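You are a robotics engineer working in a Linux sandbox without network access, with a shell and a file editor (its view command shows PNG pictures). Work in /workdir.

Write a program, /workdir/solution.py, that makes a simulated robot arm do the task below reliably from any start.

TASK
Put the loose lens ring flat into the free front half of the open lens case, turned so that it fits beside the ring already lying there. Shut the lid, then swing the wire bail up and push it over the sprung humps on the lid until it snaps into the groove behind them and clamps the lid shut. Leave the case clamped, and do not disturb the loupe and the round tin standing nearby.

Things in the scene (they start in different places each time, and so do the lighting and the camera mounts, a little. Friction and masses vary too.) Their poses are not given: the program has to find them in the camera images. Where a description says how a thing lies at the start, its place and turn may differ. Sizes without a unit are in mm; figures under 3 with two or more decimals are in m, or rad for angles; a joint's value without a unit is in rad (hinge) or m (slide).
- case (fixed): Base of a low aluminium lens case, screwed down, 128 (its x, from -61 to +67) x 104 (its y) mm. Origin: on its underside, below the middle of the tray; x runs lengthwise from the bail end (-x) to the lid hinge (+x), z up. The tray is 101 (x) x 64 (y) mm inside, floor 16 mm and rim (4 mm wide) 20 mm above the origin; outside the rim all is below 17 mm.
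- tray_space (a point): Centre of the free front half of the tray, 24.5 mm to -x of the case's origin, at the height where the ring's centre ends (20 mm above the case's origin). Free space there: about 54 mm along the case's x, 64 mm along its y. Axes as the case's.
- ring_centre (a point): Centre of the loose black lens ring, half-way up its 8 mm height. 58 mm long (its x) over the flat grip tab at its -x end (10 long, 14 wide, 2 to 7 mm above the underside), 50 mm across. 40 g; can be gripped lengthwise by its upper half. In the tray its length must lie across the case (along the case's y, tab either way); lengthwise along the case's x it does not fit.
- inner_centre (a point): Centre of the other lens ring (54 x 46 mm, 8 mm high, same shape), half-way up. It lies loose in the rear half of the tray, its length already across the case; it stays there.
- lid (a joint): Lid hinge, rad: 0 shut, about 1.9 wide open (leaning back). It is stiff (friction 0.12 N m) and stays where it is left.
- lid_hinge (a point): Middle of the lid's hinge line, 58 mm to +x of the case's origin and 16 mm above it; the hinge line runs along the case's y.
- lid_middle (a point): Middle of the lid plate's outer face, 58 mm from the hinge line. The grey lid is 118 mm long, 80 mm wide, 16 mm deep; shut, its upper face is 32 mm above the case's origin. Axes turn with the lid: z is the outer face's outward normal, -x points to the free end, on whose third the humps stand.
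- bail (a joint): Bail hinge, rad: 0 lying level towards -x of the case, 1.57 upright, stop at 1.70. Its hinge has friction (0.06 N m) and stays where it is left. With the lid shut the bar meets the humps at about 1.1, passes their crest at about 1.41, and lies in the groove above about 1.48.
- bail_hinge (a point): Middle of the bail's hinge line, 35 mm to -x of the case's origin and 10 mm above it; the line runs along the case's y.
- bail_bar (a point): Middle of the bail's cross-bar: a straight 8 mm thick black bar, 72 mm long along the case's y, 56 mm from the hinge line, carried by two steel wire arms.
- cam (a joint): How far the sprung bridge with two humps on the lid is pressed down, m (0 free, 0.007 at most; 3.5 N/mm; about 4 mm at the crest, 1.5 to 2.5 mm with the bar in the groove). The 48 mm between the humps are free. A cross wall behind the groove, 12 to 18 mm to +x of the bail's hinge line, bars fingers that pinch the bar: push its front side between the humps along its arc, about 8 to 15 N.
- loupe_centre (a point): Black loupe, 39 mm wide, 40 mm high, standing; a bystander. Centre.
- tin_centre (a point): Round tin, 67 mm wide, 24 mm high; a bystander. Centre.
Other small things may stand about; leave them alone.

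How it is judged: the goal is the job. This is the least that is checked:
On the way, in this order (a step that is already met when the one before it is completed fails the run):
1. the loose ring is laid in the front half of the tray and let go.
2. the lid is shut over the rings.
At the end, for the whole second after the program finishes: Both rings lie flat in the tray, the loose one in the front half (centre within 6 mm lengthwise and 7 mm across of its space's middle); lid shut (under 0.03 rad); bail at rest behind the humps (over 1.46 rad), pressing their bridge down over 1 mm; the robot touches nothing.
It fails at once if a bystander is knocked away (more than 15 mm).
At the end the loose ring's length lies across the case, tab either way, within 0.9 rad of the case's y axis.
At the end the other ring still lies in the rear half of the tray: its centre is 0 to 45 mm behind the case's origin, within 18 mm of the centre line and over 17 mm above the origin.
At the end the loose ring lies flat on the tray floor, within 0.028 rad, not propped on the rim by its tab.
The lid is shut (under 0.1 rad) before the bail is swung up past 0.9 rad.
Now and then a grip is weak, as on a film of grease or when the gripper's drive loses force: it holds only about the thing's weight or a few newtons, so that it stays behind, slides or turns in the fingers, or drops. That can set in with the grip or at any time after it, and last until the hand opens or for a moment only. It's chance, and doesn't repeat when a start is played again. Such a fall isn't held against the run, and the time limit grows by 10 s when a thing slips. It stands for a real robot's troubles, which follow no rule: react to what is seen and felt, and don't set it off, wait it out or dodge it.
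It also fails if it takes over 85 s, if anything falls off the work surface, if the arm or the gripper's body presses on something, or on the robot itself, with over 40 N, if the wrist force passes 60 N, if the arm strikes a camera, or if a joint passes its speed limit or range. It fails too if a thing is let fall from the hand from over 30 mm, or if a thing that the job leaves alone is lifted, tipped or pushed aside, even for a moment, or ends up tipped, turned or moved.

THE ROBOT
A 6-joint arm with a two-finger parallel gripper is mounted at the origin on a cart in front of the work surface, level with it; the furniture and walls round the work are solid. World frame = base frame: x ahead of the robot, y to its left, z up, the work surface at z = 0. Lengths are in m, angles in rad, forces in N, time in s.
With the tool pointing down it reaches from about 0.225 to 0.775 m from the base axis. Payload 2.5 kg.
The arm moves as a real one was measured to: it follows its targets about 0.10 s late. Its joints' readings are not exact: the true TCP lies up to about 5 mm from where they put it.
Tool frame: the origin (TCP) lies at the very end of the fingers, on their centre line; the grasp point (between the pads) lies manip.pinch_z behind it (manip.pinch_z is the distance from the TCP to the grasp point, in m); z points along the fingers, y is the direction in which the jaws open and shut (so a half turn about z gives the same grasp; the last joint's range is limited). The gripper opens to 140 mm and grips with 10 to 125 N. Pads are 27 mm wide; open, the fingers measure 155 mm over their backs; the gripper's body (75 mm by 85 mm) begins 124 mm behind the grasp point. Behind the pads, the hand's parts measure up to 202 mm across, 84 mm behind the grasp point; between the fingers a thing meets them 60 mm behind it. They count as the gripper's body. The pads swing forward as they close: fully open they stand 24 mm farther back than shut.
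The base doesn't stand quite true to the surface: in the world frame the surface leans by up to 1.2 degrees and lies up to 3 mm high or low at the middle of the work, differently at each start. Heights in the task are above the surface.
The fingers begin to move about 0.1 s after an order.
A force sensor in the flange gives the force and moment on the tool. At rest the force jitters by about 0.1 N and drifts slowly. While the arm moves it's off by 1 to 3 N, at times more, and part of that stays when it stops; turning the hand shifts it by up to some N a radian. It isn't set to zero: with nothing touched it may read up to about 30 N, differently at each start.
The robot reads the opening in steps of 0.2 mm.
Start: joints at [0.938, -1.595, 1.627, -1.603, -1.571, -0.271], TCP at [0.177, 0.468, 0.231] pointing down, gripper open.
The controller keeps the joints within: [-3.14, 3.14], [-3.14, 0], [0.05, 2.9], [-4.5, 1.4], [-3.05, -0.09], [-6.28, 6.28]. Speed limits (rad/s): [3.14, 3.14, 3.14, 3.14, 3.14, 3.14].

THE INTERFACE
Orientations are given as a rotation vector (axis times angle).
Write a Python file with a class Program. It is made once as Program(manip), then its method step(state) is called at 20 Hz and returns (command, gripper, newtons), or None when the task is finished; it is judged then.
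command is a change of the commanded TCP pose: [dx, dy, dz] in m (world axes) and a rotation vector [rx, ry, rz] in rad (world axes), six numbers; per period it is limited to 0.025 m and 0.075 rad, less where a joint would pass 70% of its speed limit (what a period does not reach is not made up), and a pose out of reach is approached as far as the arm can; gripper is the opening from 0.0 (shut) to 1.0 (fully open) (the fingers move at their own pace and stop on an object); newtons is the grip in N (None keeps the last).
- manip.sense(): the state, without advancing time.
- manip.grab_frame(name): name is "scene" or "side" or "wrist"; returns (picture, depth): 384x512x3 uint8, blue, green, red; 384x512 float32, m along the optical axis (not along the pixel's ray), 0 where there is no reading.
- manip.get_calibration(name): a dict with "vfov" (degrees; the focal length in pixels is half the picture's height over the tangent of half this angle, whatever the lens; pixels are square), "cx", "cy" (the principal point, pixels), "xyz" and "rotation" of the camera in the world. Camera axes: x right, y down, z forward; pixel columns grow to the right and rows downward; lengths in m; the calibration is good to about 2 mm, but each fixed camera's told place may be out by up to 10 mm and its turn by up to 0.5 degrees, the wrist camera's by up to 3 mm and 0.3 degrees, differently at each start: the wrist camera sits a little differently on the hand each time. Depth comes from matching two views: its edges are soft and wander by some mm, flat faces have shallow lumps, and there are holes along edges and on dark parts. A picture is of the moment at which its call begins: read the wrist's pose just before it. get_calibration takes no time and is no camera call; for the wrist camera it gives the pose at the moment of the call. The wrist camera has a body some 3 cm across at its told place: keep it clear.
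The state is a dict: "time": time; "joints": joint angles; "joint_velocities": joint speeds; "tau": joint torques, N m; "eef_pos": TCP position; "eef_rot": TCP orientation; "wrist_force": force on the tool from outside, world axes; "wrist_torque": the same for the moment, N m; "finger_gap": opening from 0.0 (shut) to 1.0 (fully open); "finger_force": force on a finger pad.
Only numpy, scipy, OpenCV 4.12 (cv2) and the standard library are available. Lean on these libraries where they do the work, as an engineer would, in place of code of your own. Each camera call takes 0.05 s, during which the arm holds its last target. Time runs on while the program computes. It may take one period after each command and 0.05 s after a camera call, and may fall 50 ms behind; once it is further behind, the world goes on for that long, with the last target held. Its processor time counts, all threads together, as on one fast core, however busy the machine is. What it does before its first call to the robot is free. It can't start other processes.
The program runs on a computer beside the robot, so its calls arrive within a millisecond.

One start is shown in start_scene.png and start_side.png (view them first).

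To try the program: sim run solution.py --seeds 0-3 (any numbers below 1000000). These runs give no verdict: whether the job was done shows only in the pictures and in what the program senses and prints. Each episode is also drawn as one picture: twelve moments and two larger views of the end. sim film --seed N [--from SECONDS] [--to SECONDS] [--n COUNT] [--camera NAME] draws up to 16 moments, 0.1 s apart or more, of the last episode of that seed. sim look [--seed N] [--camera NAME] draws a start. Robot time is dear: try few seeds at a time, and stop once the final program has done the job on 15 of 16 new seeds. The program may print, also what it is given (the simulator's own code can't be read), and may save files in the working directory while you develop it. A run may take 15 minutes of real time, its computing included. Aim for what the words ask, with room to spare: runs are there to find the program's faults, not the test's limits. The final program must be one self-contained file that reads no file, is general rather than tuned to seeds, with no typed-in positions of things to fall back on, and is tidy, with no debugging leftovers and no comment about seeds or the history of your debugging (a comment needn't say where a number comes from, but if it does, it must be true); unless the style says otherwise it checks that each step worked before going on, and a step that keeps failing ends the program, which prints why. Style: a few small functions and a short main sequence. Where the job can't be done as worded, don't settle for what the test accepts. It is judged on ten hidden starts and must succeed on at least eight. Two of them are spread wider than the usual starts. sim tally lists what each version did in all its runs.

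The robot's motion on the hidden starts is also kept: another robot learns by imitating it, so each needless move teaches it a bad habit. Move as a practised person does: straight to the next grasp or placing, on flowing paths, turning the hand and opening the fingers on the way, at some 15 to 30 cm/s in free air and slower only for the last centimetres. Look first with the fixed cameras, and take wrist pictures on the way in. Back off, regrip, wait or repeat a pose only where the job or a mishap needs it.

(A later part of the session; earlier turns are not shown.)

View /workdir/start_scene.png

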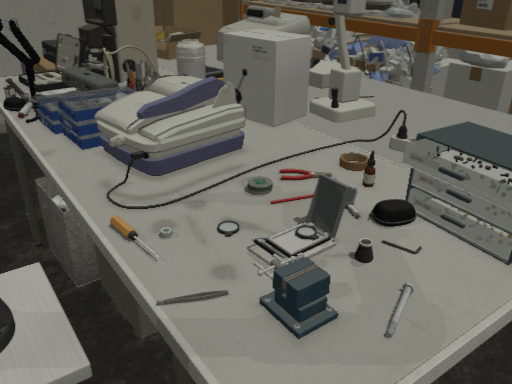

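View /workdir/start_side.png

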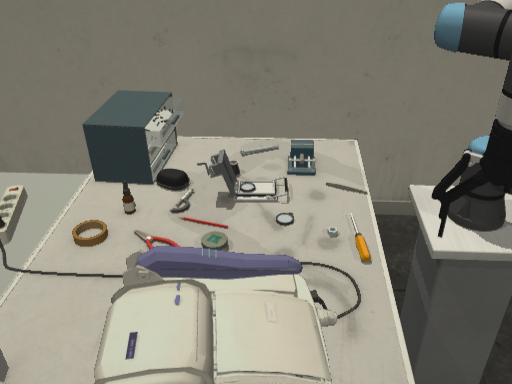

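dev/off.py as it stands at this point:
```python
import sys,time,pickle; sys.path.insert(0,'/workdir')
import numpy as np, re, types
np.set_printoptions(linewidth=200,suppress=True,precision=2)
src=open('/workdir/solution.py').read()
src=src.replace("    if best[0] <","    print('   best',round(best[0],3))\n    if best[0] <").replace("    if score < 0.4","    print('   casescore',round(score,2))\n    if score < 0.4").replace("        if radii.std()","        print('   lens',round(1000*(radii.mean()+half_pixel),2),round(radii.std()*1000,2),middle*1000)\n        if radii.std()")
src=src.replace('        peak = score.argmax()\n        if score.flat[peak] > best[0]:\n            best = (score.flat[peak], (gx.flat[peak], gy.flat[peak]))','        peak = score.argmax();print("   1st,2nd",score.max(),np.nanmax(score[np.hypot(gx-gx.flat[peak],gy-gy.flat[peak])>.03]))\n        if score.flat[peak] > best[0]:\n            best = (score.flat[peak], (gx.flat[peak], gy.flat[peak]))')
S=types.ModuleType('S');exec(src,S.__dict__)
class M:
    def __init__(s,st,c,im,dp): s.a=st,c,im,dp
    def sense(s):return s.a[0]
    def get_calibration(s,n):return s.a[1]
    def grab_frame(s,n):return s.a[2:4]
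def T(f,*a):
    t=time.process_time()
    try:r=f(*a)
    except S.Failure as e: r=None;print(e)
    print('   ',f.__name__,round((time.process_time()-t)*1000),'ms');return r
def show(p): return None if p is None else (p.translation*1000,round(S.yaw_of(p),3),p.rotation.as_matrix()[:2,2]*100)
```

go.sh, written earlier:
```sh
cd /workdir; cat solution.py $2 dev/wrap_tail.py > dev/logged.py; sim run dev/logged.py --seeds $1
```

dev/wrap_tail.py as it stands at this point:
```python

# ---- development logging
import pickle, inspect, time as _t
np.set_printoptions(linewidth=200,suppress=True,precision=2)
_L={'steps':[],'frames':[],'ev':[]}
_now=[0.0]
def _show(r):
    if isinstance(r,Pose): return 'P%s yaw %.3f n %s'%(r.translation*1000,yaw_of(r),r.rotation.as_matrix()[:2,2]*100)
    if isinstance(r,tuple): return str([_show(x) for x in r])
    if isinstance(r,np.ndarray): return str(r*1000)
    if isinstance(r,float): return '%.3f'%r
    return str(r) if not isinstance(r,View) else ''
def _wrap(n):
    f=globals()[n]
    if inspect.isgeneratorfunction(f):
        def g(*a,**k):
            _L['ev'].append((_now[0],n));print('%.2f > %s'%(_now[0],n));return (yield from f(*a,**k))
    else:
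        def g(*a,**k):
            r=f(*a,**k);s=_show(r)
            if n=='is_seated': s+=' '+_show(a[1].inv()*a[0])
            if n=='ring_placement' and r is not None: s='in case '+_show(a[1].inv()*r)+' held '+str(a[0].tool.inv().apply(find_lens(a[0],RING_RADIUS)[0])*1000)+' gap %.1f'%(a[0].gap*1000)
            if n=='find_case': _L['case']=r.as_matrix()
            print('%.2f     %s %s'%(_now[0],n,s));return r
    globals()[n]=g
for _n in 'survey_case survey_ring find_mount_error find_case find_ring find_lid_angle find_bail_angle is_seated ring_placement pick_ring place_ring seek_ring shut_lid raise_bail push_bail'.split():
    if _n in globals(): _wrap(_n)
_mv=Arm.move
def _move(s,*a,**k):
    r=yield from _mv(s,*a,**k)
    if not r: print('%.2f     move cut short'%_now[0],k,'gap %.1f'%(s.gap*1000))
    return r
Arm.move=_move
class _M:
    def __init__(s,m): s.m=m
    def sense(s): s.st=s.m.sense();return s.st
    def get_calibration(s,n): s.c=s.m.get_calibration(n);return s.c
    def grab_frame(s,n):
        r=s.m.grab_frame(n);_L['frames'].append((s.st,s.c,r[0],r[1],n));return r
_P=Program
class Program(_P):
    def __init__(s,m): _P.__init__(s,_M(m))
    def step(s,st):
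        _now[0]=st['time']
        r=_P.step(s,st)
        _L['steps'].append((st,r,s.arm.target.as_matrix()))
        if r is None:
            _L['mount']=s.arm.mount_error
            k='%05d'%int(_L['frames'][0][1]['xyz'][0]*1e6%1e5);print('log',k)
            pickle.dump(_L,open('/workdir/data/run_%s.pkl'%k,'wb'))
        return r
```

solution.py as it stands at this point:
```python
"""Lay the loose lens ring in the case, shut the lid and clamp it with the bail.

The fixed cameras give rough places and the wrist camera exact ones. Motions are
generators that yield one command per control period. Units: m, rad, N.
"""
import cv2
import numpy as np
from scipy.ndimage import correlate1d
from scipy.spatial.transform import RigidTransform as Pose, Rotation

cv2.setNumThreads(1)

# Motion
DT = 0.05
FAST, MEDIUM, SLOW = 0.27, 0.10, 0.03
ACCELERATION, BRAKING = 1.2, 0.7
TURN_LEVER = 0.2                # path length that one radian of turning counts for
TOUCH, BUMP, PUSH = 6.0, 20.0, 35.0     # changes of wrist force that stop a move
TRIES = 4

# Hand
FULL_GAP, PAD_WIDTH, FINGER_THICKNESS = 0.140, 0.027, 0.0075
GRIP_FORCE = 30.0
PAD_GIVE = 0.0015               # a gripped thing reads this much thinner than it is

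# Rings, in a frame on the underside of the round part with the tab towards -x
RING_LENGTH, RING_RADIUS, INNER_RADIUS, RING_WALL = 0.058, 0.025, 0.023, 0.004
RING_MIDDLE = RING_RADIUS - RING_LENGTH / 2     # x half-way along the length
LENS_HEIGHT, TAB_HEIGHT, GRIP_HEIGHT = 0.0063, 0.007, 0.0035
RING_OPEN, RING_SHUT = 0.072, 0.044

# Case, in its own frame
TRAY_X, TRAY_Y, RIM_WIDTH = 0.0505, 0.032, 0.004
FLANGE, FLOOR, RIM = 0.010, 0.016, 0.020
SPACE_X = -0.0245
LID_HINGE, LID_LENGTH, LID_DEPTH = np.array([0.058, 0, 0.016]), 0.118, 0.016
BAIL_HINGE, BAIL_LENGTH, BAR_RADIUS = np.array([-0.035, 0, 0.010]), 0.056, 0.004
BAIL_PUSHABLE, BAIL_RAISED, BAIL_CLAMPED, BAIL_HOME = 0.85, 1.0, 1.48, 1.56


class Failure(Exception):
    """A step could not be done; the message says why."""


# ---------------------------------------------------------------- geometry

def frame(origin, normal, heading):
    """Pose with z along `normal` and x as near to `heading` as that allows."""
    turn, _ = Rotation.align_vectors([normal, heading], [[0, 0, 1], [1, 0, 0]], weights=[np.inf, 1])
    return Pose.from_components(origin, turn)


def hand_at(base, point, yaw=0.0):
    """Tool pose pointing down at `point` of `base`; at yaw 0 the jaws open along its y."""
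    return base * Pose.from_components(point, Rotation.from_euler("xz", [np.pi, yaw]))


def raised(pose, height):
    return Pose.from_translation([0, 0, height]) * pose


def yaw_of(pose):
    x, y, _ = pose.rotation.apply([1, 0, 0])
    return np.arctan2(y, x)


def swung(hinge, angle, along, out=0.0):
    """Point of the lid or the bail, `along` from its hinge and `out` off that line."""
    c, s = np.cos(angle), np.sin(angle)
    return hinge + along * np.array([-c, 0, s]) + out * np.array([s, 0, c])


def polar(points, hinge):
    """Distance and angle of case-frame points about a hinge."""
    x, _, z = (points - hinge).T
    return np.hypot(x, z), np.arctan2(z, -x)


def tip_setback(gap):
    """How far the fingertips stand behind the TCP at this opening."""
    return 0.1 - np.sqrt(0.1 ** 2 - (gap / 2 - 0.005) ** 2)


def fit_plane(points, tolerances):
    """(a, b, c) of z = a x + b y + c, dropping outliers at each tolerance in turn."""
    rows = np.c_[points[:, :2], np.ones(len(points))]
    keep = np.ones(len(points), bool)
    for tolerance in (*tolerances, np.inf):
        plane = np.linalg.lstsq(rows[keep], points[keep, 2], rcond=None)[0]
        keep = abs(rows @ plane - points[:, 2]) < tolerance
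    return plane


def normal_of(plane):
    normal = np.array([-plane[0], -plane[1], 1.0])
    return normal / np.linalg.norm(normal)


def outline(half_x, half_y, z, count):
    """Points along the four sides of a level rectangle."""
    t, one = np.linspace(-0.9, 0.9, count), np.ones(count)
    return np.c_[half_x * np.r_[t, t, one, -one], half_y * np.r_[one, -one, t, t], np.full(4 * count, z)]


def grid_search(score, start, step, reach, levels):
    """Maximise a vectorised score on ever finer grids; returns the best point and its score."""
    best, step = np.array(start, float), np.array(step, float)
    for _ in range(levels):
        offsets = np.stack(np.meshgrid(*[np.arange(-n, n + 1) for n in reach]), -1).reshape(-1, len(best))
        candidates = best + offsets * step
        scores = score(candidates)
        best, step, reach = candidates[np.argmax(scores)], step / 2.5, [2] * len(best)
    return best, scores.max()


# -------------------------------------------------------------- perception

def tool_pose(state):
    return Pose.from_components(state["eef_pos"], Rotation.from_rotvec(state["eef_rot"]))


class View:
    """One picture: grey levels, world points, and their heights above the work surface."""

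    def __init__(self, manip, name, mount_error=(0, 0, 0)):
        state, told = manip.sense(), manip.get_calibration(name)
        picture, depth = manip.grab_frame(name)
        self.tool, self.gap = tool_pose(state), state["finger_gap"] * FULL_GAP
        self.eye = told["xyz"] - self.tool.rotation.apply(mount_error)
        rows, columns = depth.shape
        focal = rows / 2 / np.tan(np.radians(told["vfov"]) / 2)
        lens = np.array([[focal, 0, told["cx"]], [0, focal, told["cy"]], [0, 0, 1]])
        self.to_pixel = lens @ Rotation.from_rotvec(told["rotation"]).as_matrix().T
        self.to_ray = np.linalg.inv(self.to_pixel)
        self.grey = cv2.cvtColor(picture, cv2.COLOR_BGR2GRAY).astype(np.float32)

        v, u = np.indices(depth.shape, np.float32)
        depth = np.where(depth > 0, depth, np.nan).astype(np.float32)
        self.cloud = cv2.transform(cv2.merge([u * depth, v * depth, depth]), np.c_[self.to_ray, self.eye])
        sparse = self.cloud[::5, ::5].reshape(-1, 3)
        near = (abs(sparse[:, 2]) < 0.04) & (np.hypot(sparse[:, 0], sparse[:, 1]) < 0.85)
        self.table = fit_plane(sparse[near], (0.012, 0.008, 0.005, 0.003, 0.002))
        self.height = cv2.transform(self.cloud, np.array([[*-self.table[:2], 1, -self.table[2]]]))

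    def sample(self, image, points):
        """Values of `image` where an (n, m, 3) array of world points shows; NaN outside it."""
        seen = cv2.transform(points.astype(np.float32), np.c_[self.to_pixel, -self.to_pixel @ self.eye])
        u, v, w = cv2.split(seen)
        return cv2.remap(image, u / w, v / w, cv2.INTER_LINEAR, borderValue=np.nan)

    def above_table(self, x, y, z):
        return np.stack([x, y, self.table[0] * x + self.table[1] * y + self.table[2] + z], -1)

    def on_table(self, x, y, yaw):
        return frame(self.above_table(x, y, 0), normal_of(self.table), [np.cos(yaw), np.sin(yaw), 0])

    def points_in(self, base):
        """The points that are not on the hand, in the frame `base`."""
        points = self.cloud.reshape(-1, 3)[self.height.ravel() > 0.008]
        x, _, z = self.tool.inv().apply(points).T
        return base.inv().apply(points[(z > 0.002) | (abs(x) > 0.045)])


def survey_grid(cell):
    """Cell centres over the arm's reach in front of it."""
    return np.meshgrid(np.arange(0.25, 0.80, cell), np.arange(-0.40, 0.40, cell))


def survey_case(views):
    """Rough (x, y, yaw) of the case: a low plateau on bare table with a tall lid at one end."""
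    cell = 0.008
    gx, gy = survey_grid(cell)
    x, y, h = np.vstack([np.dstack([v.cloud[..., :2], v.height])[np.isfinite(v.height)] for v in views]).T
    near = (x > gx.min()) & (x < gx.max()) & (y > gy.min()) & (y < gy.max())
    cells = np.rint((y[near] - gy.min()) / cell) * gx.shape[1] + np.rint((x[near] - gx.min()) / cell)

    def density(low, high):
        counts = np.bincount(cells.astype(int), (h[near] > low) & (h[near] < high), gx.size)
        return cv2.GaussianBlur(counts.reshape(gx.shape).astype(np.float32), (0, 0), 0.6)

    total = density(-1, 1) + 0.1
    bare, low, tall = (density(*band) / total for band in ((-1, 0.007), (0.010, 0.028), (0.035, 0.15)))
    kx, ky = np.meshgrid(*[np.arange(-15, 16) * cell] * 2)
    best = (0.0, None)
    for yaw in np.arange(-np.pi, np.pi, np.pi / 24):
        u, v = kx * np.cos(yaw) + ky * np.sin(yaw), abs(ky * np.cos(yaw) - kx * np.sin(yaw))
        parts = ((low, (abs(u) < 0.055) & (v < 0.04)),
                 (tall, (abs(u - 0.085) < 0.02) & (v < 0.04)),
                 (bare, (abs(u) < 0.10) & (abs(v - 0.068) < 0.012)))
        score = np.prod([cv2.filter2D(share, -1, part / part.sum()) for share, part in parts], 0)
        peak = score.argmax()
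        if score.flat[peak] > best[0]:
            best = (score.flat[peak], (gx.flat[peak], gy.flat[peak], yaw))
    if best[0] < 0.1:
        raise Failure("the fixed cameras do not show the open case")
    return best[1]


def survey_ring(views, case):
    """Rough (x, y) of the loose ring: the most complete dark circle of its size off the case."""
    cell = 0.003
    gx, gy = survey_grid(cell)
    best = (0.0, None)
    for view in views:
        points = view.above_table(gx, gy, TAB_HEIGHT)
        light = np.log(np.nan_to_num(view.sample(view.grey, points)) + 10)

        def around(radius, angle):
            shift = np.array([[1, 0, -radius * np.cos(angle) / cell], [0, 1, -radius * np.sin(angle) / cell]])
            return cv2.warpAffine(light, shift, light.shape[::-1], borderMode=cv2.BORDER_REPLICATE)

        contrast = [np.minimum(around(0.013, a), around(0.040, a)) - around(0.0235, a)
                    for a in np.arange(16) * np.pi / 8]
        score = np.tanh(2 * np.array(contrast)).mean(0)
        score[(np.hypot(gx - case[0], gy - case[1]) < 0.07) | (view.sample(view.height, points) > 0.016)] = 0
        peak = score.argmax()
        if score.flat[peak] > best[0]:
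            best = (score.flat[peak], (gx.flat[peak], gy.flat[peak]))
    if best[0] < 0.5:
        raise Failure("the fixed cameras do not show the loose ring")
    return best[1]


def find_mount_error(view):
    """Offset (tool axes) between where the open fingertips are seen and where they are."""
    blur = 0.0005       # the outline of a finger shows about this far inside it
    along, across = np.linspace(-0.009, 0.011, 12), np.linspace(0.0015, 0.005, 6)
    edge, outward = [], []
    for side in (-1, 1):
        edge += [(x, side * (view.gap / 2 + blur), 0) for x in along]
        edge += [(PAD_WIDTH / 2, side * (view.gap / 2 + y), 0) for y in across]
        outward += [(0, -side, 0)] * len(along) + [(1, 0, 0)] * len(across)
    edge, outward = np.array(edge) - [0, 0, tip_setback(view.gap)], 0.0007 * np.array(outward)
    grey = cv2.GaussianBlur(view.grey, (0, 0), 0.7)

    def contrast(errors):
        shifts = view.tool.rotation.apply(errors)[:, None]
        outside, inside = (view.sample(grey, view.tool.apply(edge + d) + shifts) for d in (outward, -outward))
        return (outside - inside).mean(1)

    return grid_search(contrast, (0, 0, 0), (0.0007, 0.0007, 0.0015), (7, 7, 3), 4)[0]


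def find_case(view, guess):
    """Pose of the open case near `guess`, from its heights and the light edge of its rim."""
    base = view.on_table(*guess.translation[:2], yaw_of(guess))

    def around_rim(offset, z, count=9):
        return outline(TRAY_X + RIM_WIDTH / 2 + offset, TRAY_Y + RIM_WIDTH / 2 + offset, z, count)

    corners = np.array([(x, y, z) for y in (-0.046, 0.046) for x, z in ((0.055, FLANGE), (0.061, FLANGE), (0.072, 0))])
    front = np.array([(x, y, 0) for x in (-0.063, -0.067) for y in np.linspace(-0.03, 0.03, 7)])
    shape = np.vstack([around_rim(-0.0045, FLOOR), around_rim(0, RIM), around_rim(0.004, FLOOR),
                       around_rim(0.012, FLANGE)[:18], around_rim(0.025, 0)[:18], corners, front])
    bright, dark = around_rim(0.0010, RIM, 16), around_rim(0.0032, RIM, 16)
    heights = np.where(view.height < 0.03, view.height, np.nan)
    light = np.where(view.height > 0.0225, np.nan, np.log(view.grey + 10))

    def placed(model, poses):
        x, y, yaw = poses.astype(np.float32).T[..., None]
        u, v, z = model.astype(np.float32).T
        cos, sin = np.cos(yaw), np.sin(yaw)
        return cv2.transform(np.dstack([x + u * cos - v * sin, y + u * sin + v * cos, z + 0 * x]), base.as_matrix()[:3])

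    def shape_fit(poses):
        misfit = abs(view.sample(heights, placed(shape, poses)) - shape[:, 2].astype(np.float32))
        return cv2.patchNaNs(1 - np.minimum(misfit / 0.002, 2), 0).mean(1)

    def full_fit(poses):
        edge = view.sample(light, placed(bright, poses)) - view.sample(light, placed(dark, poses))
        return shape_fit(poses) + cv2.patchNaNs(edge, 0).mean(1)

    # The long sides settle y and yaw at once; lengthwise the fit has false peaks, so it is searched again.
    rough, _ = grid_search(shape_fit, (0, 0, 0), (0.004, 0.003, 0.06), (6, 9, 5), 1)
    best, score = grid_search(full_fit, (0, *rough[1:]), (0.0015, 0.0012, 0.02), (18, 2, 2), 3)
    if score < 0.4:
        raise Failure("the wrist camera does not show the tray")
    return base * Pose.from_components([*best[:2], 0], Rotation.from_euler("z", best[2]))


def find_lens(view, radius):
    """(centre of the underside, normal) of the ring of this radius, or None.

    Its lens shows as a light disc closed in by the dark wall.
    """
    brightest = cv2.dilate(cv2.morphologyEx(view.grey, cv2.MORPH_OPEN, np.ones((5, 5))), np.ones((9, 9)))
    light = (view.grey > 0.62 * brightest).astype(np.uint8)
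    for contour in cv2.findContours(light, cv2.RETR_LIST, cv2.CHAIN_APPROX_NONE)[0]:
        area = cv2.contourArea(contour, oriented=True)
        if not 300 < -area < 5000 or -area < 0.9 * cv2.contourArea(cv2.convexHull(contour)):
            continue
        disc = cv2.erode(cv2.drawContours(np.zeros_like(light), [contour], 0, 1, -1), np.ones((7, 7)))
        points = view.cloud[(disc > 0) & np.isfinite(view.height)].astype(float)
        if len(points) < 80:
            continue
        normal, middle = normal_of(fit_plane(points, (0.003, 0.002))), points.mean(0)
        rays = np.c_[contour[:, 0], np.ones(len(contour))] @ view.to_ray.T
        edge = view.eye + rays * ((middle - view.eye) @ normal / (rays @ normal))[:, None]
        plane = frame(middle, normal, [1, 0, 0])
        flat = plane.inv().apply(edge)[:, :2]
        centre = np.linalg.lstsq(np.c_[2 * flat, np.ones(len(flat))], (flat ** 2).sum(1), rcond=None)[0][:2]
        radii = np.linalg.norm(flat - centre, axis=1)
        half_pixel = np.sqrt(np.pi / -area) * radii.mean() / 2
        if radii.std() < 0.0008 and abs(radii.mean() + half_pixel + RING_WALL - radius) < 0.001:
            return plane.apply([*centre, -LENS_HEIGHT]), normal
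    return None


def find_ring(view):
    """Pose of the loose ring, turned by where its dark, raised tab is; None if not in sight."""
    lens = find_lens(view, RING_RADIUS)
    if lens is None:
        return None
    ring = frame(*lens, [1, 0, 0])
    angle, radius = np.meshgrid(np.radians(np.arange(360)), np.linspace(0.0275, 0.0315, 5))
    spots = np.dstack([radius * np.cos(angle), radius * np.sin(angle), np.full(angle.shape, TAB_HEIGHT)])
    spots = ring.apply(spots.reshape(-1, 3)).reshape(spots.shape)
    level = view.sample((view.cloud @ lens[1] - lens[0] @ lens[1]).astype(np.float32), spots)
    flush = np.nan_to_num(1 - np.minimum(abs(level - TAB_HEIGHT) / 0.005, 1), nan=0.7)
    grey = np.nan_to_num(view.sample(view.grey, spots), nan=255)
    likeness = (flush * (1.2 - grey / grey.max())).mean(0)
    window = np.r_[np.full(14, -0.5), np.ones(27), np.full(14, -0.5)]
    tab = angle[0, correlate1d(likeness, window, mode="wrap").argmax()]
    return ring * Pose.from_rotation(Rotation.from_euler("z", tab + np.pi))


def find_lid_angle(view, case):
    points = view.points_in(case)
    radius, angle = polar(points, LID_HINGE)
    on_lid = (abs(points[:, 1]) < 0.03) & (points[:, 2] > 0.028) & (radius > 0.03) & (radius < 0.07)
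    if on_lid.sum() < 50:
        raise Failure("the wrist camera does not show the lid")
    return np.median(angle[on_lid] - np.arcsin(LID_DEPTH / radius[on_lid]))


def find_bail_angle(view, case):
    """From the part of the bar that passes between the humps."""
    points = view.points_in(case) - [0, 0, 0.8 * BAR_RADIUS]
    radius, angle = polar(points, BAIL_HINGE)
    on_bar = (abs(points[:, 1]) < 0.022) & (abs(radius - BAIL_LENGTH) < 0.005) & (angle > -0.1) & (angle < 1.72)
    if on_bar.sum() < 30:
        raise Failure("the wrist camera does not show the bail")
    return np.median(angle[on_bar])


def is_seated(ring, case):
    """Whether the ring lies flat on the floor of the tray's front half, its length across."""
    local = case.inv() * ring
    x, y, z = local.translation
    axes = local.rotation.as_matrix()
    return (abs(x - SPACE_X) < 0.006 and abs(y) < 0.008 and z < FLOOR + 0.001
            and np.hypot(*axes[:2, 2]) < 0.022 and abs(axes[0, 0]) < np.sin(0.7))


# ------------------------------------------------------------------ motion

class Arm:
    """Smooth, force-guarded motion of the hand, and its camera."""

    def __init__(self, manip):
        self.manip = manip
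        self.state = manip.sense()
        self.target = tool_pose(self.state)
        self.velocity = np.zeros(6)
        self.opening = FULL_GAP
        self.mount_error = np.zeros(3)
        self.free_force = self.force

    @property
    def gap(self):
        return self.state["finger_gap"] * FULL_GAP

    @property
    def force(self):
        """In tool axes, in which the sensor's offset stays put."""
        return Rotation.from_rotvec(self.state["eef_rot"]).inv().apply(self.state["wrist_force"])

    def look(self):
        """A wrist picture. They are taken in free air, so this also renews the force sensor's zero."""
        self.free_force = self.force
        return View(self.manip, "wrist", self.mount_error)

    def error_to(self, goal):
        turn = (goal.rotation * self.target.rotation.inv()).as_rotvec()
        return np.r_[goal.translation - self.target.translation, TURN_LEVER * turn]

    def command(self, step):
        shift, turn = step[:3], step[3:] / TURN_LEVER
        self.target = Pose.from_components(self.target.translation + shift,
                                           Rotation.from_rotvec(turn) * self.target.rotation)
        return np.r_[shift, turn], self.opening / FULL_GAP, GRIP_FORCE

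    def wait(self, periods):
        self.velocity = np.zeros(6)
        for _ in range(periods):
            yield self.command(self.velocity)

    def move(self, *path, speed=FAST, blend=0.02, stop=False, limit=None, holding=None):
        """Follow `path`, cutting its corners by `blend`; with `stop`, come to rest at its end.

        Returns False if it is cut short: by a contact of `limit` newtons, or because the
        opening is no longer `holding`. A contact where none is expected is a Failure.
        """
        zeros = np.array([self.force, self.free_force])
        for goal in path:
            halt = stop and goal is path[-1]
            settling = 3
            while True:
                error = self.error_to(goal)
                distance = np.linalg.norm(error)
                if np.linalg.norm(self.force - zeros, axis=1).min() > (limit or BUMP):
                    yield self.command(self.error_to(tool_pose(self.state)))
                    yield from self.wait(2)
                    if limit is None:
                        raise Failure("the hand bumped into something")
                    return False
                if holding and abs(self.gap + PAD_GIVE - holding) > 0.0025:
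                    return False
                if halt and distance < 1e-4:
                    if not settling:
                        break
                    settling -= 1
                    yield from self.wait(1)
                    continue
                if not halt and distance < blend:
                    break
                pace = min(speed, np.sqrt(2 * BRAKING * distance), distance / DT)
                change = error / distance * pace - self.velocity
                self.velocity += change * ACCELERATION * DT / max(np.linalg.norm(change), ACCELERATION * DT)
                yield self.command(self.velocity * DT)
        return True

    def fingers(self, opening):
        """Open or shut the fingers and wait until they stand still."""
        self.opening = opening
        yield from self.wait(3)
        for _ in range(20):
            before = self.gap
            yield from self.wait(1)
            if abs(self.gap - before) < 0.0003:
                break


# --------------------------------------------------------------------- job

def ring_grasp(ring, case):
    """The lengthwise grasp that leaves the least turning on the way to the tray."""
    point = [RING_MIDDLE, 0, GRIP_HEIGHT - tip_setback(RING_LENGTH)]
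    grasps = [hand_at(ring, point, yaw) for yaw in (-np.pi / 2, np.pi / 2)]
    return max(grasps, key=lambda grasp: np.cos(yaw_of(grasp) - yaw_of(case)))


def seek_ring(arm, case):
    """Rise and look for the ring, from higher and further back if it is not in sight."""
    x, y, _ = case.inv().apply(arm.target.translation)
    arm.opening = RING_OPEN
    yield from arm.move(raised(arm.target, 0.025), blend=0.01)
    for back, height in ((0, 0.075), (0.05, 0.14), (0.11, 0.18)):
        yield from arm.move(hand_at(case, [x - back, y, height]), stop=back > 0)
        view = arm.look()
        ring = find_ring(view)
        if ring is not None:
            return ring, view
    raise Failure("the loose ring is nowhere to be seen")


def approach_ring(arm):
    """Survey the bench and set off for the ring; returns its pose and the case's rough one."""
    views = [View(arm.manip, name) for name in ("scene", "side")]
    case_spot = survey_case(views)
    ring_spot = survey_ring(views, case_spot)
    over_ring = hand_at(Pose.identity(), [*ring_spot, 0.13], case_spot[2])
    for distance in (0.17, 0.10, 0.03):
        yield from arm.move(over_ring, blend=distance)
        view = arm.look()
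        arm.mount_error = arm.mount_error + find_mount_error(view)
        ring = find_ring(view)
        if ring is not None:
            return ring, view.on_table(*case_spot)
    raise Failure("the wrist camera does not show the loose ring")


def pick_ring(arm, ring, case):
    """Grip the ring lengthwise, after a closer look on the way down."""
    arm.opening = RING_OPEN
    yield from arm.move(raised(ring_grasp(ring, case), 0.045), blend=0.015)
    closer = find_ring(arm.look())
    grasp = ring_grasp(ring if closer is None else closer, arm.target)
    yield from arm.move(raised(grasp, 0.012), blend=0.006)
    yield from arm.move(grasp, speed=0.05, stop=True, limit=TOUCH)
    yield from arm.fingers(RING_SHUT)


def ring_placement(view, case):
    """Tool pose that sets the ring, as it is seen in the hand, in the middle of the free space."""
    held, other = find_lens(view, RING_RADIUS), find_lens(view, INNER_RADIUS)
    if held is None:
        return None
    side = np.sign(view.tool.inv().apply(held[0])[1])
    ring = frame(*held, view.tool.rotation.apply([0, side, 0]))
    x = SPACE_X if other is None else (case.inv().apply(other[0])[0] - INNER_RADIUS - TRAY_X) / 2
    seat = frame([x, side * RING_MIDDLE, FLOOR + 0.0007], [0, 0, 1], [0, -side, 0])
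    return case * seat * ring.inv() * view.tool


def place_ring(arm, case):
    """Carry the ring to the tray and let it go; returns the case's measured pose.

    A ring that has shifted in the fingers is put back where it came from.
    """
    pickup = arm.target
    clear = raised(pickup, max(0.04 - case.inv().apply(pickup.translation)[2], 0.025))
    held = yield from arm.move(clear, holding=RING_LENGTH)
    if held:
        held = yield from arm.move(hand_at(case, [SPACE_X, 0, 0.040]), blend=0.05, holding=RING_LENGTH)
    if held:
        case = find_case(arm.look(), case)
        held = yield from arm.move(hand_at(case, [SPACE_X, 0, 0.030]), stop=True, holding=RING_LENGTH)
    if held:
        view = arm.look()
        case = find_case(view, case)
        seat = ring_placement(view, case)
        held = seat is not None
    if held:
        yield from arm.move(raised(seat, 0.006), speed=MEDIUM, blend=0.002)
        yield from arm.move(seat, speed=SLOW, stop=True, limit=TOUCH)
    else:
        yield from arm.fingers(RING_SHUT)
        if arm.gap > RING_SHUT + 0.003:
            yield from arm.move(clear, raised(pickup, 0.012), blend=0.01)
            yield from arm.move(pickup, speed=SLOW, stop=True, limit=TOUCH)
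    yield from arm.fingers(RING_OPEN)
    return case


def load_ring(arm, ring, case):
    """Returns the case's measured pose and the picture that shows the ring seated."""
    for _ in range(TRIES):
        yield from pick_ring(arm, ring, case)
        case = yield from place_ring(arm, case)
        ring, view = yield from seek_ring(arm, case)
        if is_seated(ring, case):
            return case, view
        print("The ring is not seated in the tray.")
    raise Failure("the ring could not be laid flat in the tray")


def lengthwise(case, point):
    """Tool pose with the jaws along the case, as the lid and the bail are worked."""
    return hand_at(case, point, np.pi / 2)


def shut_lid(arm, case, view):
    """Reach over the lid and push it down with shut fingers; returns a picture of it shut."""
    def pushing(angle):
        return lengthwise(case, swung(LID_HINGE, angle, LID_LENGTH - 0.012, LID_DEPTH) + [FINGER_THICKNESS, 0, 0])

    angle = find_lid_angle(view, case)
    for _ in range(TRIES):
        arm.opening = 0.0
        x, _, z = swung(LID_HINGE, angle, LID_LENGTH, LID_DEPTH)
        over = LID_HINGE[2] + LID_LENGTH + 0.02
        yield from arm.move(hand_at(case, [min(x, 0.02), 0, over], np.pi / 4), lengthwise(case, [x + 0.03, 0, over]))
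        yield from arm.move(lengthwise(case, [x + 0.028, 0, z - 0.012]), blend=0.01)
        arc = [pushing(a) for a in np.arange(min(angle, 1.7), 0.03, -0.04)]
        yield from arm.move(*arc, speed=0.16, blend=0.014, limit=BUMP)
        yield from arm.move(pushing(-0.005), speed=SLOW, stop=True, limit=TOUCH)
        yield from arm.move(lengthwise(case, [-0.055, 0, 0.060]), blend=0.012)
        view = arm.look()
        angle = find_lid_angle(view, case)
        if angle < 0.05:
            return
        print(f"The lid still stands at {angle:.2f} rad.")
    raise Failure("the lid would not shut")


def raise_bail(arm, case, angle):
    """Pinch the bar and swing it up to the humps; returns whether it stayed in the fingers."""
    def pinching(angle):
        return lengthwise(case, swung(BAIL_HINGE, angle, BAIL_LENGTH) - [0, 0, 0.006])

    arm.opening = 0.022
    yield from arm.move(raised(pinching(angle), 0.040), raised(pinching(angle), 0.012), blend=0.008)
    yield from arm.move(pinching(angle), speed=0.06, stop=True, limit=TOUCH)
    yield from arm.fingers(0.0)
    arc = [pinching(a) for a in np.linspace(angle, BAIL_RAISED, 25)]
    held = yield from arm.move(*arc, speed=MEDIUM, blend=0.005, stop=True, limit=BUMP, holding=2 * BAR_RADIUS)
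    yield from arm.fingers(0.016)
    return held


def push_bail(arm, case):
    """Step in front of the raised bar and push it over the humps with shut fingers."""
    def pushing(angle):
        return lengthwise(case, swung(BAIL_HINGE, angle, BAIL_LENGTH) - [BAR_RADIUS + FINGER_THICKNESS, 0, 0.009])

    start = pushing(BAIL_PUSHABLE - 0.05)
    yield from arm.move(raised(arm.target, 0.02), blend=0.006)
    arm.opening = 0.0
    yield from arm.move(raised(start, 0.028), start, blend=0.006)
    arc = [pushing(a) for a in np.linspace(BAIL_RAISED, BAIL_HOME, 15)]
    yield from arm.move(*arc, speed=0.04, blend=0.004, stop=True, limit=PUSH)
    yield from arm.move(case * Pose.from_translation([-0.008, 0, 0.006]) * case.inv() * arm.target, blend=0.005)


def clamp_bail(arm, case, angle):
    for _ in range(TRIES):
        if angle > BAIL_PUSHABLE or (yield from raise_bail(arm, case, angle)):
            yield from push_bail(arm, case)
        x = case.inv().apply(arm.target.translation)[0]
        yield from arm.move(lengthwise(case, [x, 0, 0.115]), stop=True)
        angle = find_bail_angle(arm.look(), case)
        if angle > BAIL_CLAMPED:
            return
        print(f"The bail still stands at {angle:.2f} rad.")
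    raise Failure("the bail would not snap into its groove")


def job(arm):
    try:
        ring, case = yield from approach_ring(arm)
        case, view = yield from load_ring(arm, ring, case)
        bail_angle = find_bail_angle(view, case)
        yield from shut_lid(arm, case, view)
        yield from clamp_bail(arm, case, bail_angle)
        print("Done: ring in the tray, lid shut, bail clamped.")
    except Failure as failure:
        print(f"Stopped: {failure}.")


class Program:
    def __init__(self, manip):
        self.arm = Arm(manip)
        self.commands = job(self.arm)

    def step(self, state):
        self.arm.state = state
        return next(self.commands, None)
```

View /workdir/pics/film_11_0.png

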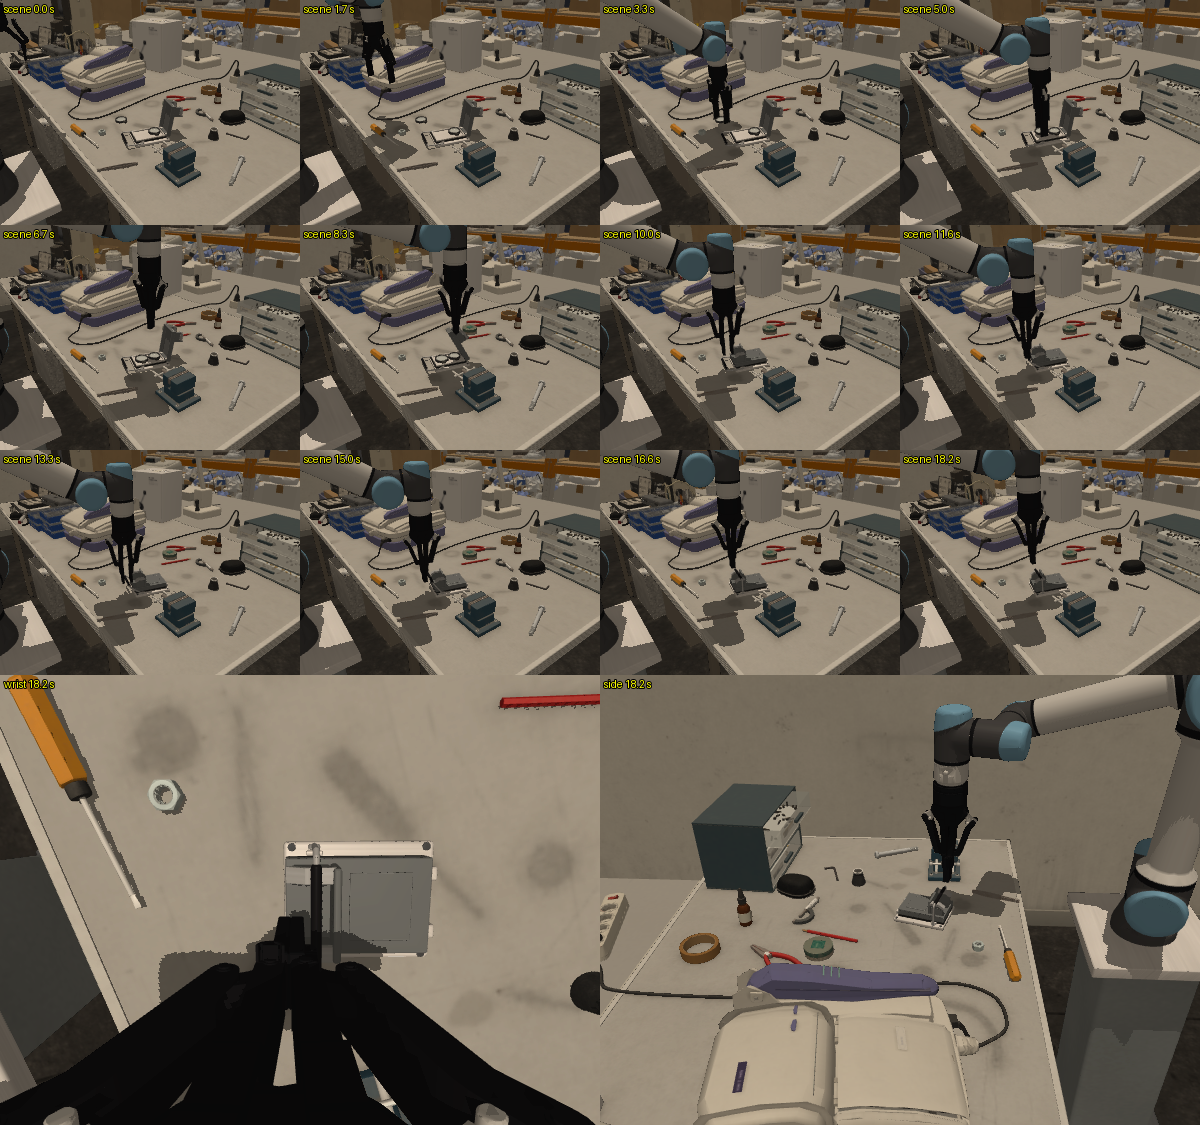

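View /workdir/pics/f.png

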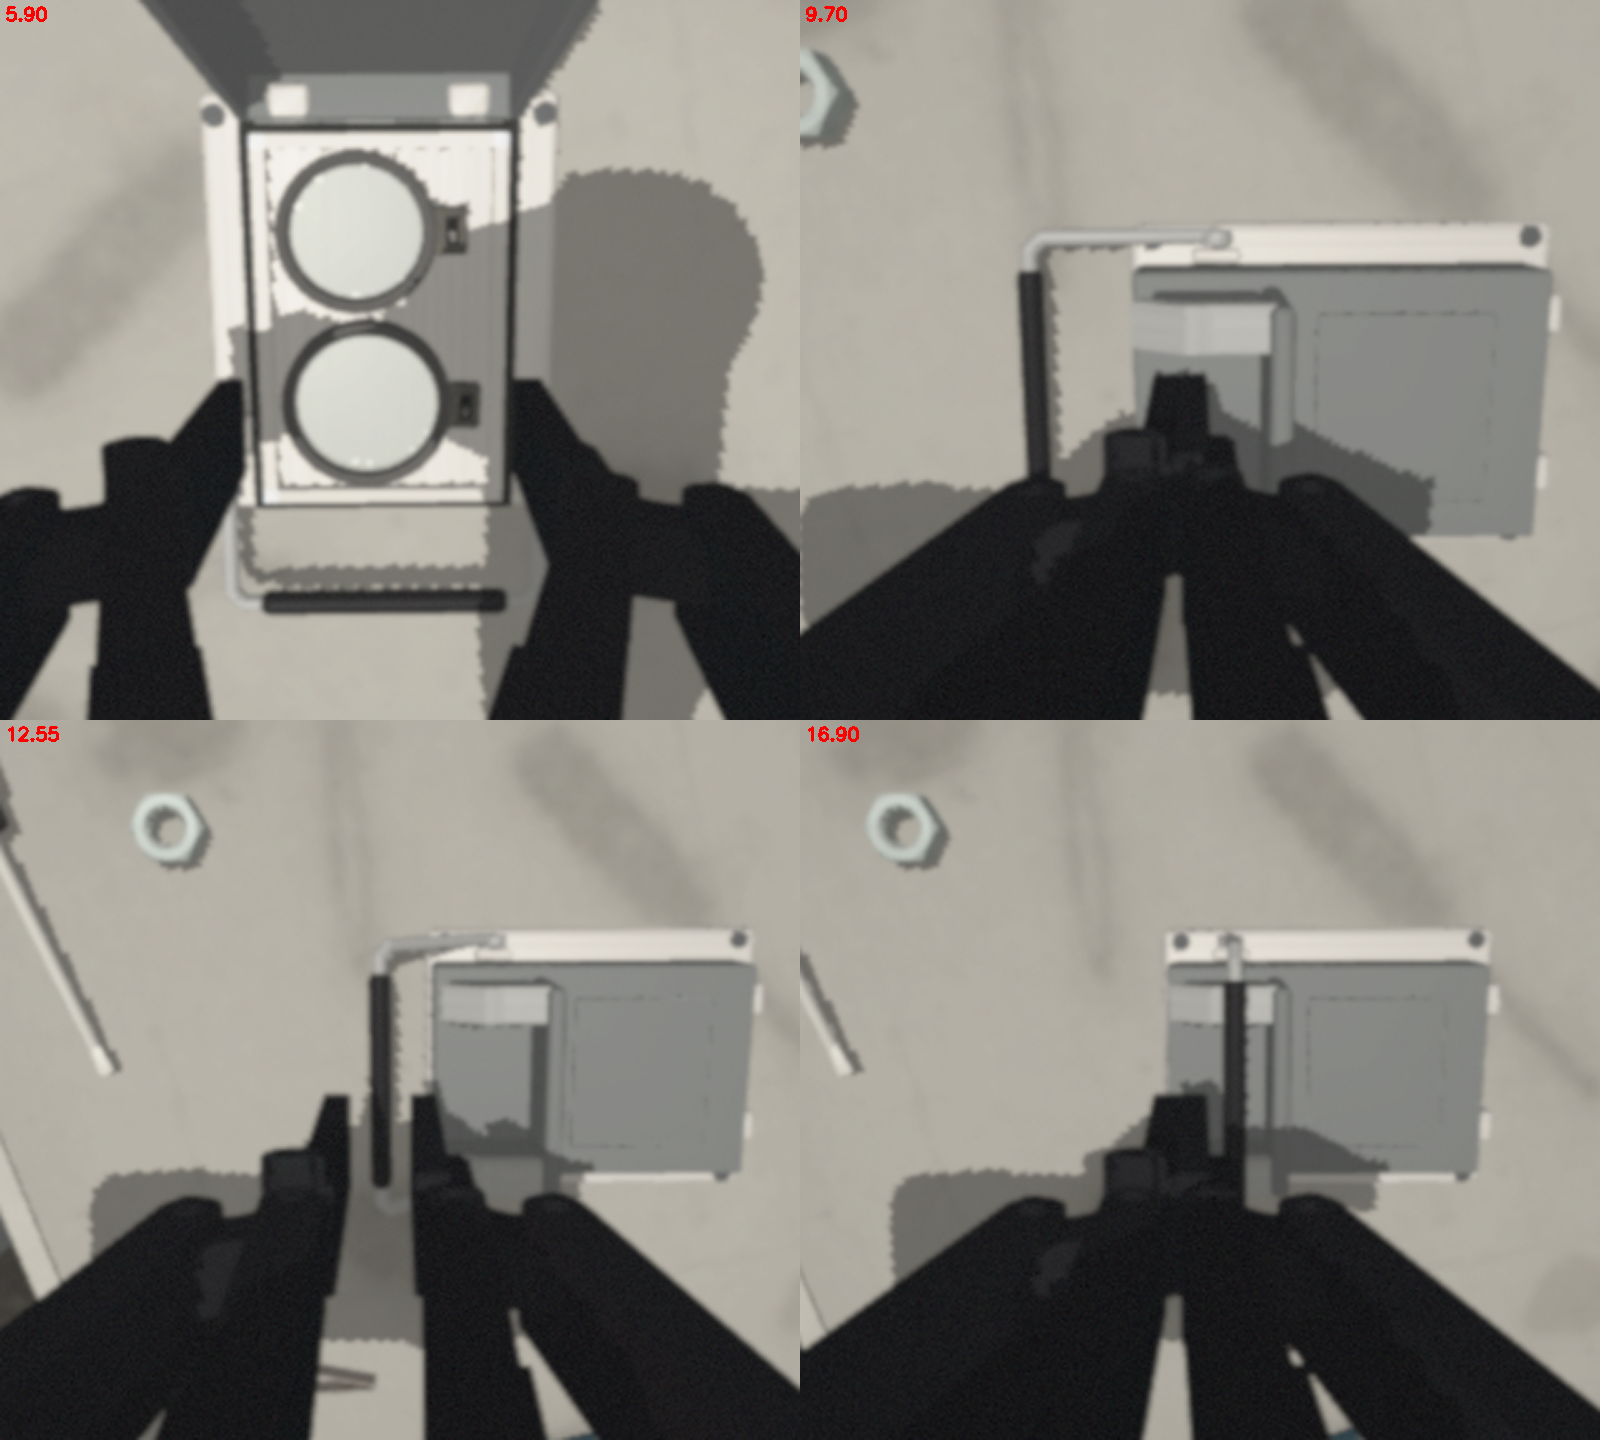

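```bash
cd /workdir; python3 - <<'E'
s=open('solution.py').read()
def rep(a,b):
    global s
    assert a in s,a
    s=s.replace(a,b)
rep("FAST, MEDIUM, SLOW = 0.27, 0.10, 0.03","FAST, MEDIUM, SLOW = 0.27, 0.10, 0.025")
rep("GRIP_FORCE = 30.0","GRIP_FORCE = 20.0")
rep("TRIES = 4","TRIES = 5")
rep("- holding) > 0.0025","- holding) > 0.003")
rep("0.0063, 0.007, 0.0035","0.0063, 0.007, 0.0045")
rep("FLOOR + 0.0007]","FLOOR + 0.001]")
rep('''    def pinching(angle):
        return lengthwise(case, swung(BAIL_HINGE, angle, BAIL_LENGTH) - [0, 0, 0.006])
''','''    def pinching(at):
        depth = 0.007 - BAR_RADIUS * (at - angle)       # the bar rolls down the pads as it turns
        return lengthwise(case, swung(BAIL_HINGE, at, BAIL_LENGTH) - [0, 0, depth])
''')
rep('''    light = (view.grey > 0.62 * brightest).astype(np.uint8)
    for contour in cv2.findContours(light, cv2.RETR_LIST, cv2.CHAIN_APPROX_NONE)[0]:
''','''    masks = ((view.grey > share * brightest).astype(np.uint8) for share in (0.62, 0.74, 0.85))
    for contour in (c for mask in masks for c in cv2.findContours(mask, cv2.RETR_LIST, cv2.CHAIN_APPROX_NONE)[0]):
''')
rep("np.zeros_like(light), [contour]","np.zeros(view.grey.shape, np.uint8), [contour]")
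a=s.index("def place_ring(");b=s.index("def lengthwise(")
s=s[:a]+'''def carry_ring(arm, case):
    """Bring the ring over the tray; returns the case's best pose and the placement, None on a slip."""
    start = case.inv() * arm.target
    x, y, z = start.translation
    clear = raised(arm.target, max(CARRY_HEIGHT - z, 0.025))
    past_lid = hand_at(case, [min((x + SPACE_X) / 2, 0), y / 2, CARRY_HEIGHT], yaw_of(start) / 2)
    legs = ((clear, 0.02), (past_lid, 0.04), (hand_at(case, [SPACE_X, 0, CARRY_HEIGHT]), 0.05))
    for goal, blend in legs:
        if not (yield from arm.move(goal, blend=blend, holding=RING_LENGTH)):
            return case, None
    case = find_case(arm.look(), case)
    if not (yield from arm.move(hand_at(case, [SPACE_X, 0, 0.031]), stop=True, holding=RING_LENGTH)):
        return case, None
    view = arm.look()
    case = find_case(view, case)
    return case, ring_placement(view, case)


def place_ring(arm, case):
    """Lay the ring in the tray, or back where it was if it has twisted in the fingers."""
    pickup = arm.target
    case, seat = yield from carry_ring(arm, case)
    if seat is None:
        yield from arm.fingers(RING_SHUT)
        if arm.gap > RING_SHUT + 0.003:
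            seat = pickup
            yield from arm.move(raised(pickup, CARRY_HEIGHT))
    if seat is not None:
        yield from arm.move(raised(seat, 0.006), speed=MEDIUM, blend=0.002, limit=TOUCH)
        yield from arm.move(seat, speed=SLOW, stop=True, limit=TOUCH)
    yield from arm.fingers(RING_OPEN)
    return case


def load_ring(arm, ring, case):
    """Returns the case's measured pose and the picture that shows the ring seated."""
    for _ in range(TRIES):
        yield from pick_ring(arm, ring, case)
        case = yield from place_ring(arm, case)
        ring, view = yield from seek_ring(arm, case)
        if np.linalg.norm(ring.translation - case.translation) < 0.07:
            case = find_case(view, case)
            if is_seated(ring, case):
                return case, view
        print("The ring is not seated in the tray.")
    raise Failure("the ring could not be laid flat in the tray")


'''+s[b:]
rep("RING_OPEN, RING_SHUT = 0.072, 0.044","RING_OPEN, RING_SHUT = 0.072, 0.044\nCARRY_HEIGHT = 0.040")
rep('''    if held is None:
        return None
    side''','''    if held is None or held[1][2] < np.cos(0.3):
        return None
    side''')
rep('''in the middle of the free space."""''','''in the middle of the free space.

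    None if the ring is not seen there or hangs askew.
    """''')
open('solution.py','w').write(s)
s=open('dev/wrap_tail.py').read()
rep("+' gap %.1f'%(a[0].gap*1000)","+' gap %.1f'%(a[0].gap*1000)+' inner '+str((lambda o:o and a[1].inv().apply(o[0])*1000)(find_lens(a[0],INNER_RADIUS)))")
open('dev/wrap_tail.py','w').write(s)
E
cat > dev/sm.py <<'E'
from off import *
for k in sys.argv[1:]:
    L=pickle.load(open('data/run_%s.pkl'%k,'rb'));C=S.Pose.from_matrix(L['case']).inv()
    ev=L['ev']+[(99,'')];out=[]
    T=np.array([s[0]['time'] for s in L['steps']]);F=np.array([S.tool_pose(s[0]).rotation.inv().apply(s[0]['wrist_force']) for s in L['steps']]);P=np.array([C.apply(s[0]['eef_pos']) for s in L['steps']])*1000
    for (t0,n),(t1,_) in zip(ev,ev[1:]):
        m=np.where((T>=t0)&(T<=t1))[0]
        if len(m)==0: continue
        d=np.linalg.norm(F[m]-np.median(F[m],0),axis=1);i=m[d.argmax()];out.append('%s %.0fN@%.2f z%.1f'%(n,d.max(),T[i],P[i,2]))
    print(k,' | '.join(out))
E
bash dev/go.sh 1-4 | tee dev/last.txt; python3 dev/sm.py $(grep -oP 'log \K\d+' dev/last.txt)
```

```text
seed 1: ran (16.8 s, 0.05 s of it while the program computed)
  peaks (forces smoothed over 0.04 s; joint_speed as a share of its limit): {'wrist_N': 19.1, 'joint_speed': 0.41}
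  printed:
    0.00     survey_case ['0.562', '-0.088', '0.262']
    0.00     survey_ring ['0.568', '0.071']
    1.85     find_mount_error [-1.61 -2.63 -1.  ]
    1.85     find_ring P[563.39  80.59   0.9 ] yaw -2.147 n [ 1.62 -0.26]
    1.85 > pick_ring
    2.95     find_ring P[566.46  77.95   0.48] yaw -2.164 n [ 1.54 -0.33]
    3.95 > place_ring
    5.00     find_case P[552.   -91.23   1.24] yaw 0.279 n [ 1.71 -0.11]
    5.60     find_case P[551.7  -91.51   1.36] yaw 0.285 n [ 1.75 -0.05]
    5.60     ring_placement in case P[-23.33   0.45  18.81] yaw 0.000 n [-0.13  0.35] held [0.23 4.45 1.79] gap 56.6 inner [27.29  3.84 15.62]
    6.40 > seek_ring
    6.65     find_ring P[ 530.81 -101.82   17.28] yaw -1.274 n [ 1.44 -0.01]
    6.65     find_case P[551.57 -91.05   1.37] yaw 0.282 n [ 1.74 -0.05]
    6.65     is_seated True P[-23.2   -4.48  15.55] yaw -1.556 n [-0.28  0.12]
    6.65     find_bail_angle 0.113
    6.65 > shut_lid
    6.65     find_lid_angle 1.827
    10.65     find_lid_angle 0.019
    10.65 > raise_bail
    12.95 > push_bail
    15.45     find_bail_angle 1.546
    Done: ring in the tray, lid shut, bail clamped.
    log 71835
seed 2: ran (16.95 s)
  peaks (forces smoothed over 0.04 s; joint_speed as a share of its limit): {'wrist_N': 15.96, 'joint_speed': 0.36}
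  printed:
    0.00     survey_case ['0.586', '-0.064', '-0.262']
    0.00     survey_ring ['0.643', '0.155']
    1.95     find_mount_error [-2.41  0.11 -0.34]
    1.95     find_ring P[629.6  146.32   0.96] yaw 0.611 n [-0.01 -2.09]
    1.95 > pick_ring
    3.05     find_ring P[631.82 146.75   0.85] yaw 0.646 n [-0.67 -1.74]
    4.05 > place_ring
    5.15     find_case P[580.92 -68.11  -2.01] yaw -0.234 n [-0.31 -1.31]
    5.65     find_case P[581.31 -67.51  -1.99] yaw -0.237 n [-0.39 -1.28]
    5.65     ring_placement in case P[-22.79  -0.23  18.75] yaw -0.000 n [0.07 0.14] held [-0.38 -4.23  1.75] gap 56.6 inner [27.18  5.52 15.59]
    6.45 > seek_ring
    6.70     find_ring P[559.29 -58.32  13.62] yaw 1.361 n [-0.64 -1.06]
    6.70     find_case P[581.08 -67.45  -1.96] yaw -0.245 n [-0.38 -1.27]
    6.70     is_seated True P[-23.35   3.78  15.55] yaw 1.606 n [-0.3   0.13]
    6.70     find_bail_angle 0.176
    6.70 > shut_lid
    6.70     find_lid_angle 1.740
    10.65     move cut short {'speed': 0.025, 'stop': True, 'limit': 6.0} gap 0.0
    10.85     find_lid_angle 0.022
    10.85 > raise_bail
    13.10 > push_bail
    15.60     find_bail_angle 1.551
    Done: ring in the tray, lid shut, bail clamped.
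    log 37411
seed 3: ran (17.2 s, 0.05 s of it while the program computed)
  peaks (forces smoothed over 0.04 s; joint_speed as a share of its limit): {'wrist_N': 15.81, 'joint_speed': 0.42}
  printed:
    0.00     survey_case ['0.570', '-0.104', '0.131']
    0.00     survey_ring ['0.625', '0.104']
    1.95     find_mount_error [-0.07 -0.53 -2.1 ]
    1.95     find_ring P[624.71 107.17   0.26] yaw -2.601 n [-1.43 -0.41]
    1.95 > pick_ring
    3.30     find_ring P[625.71 105.46  -1.02] yaw -2.618 n [-2.3  -0.82]
    4.30 > place_ring
    5.70     find_case P[567.56 -98.75  -3.12] yaw 0.062 n [-1.94 -0.95]
    6.25     find_case P[567.3  -98.58  -3.04] yaw 0.062 n [-1.91 -0.93]
    6.25     ring_placement in case P[-23.48   0.38  18.72] yaw -0.000 n [0.52 0.09] held [0.15 4.38 1.72] gap 56.6 inner [26.87  3.76 15.58]
    7.05 > seek_ring
    7.30     find_ring P[ 543.85 -104.08   12.08] yaw -1.501 n [-1.78 -0.65]
    7.30     find_case P[567.3  -98.58  -3.03] yaw 0.060 n [-1.93 -0.9 ]
    7.30     is_seated True P[-23.43  -3.97  15.61] yaw -1.561 n [0.16 0.24]
    7.30     find_bail_angle 0.292
    7.30 > shut_lid
    7.30     find_lid_angle 1.667
    11.30     find_lid_angle 0.018
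    11.30 > raise_bail
    13.35 > push_bail
    15.85     find_bail_angle 1.550
    Done: ring in the tray, lid shut, bail clamped.
    log 39709
seed 4: ran (17.55 s)
  peaks (forces smoothed over 0.04 s; joint_speed as a share of its limit): {'wrist_N': 14.87, 'joint_speed': 0.43}
  printed:
    0.00     survey_case ['0.554', '-0.096', '-0.262']
    0.00     survey_ring ['0.592', '0.149']
    1.85     find_mount_error [ 0.21 -0.49  1.88]
    1.85     find_ring P[589.85 155.19   0.43] yaw 2.880 n [1.55 0.38]
    1.85 > pick_ring
    3.50     find_ring P[589.39 152.92   2.98] yaw 2.845 n [ 1.18 -0.12]
    4.50 > place_ring
    6.10     find_case P[551.58 -92.05   4.47] yaw -0.242 n [1.18 0.11]
    6.60     find_case P[551.23 -91.96   4.63] yaw -0.242 n [1.22 0.12]
    6.60     ring_placement in case P[-23.03   0.33  18.71] yaw 0.000 n [-0.16  0.08] held [0.18 4.33 1.71] gap 56.6 inner [27.81  3.48 15.61]
    7.40 > seek_ring
    7.65     find_ring P[528.25 -90.3   20.5 ] yaw -1.798 n [ 0.77 -0.11]
    7.65     find_case P[551.28 -91.77   4.63] yaw -0.242 n [1.23 0.11]
    7.65     is_seated True P[-22.9   -4.15  15.59] yaw -1.556 n [-0.4  -0.33]
    7.65     find_bail_angle 0.281
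    7.65 > shut_lid
    7.65     find_lid_angle 1.818
    11.65     find_lid_angle 0.021
    11.65 > raise_bail
    13.70 > push_bail
    16.20     find_bail_angle 1.563
    Done: ring in the tray, lid shut, bail clamped.
    log 62697
seed 1 drawn, picture: /workdir/pics/film_15_1.png
seed 2 drawn, picture: /workdir/pics/film_15_2.png
seed 3 drawn, picture: /workdir/pics/film_15_3.png
seed 4 drawn, picture: /workdir/pics/film_15_4.png
4 run
71835 pick_ring 7N@2.00 z153.0 | place_ring 6N@3.95 z1.1 | seek_ring 1N@6.60 z30.0 | shut_lid 10N@6.65 z38.2 | raise_bail 10N@12.75 z53.1 | push_bail 20N@14.45 z56.2
37411 pick_ring 7N@1.95 z158.3 | place_ring 5N@4.05 z1.7 | seek_ring 2N@6.45 z18.7 | shut_lid 11N@10.55 z32.1 | raise_bail 5N@12.60 z47.1 | push_bail 18N@14.60 z56.0
39709 pick_ring 7N@1.95 z162.0 | place_ring 6N@4.70 z40.6 | seek_ring 2N@7.05 z18.7 | shut_lid 8N@7.50 z67.0 | raise_bail 5N@12.85 z41.8 | push_bail 18N@14.85 z56.0
62697 pick_ring 16N@1.95 z151.9 | place_ring 13N@4.50 z0.9 | seek_ring 1N@7.65 z38.1 | shut_lid 16N@7.85 z67.0 | raise_bail 6N@13.55 z52.4 | push_bail 16N@15.20 z56.0
```

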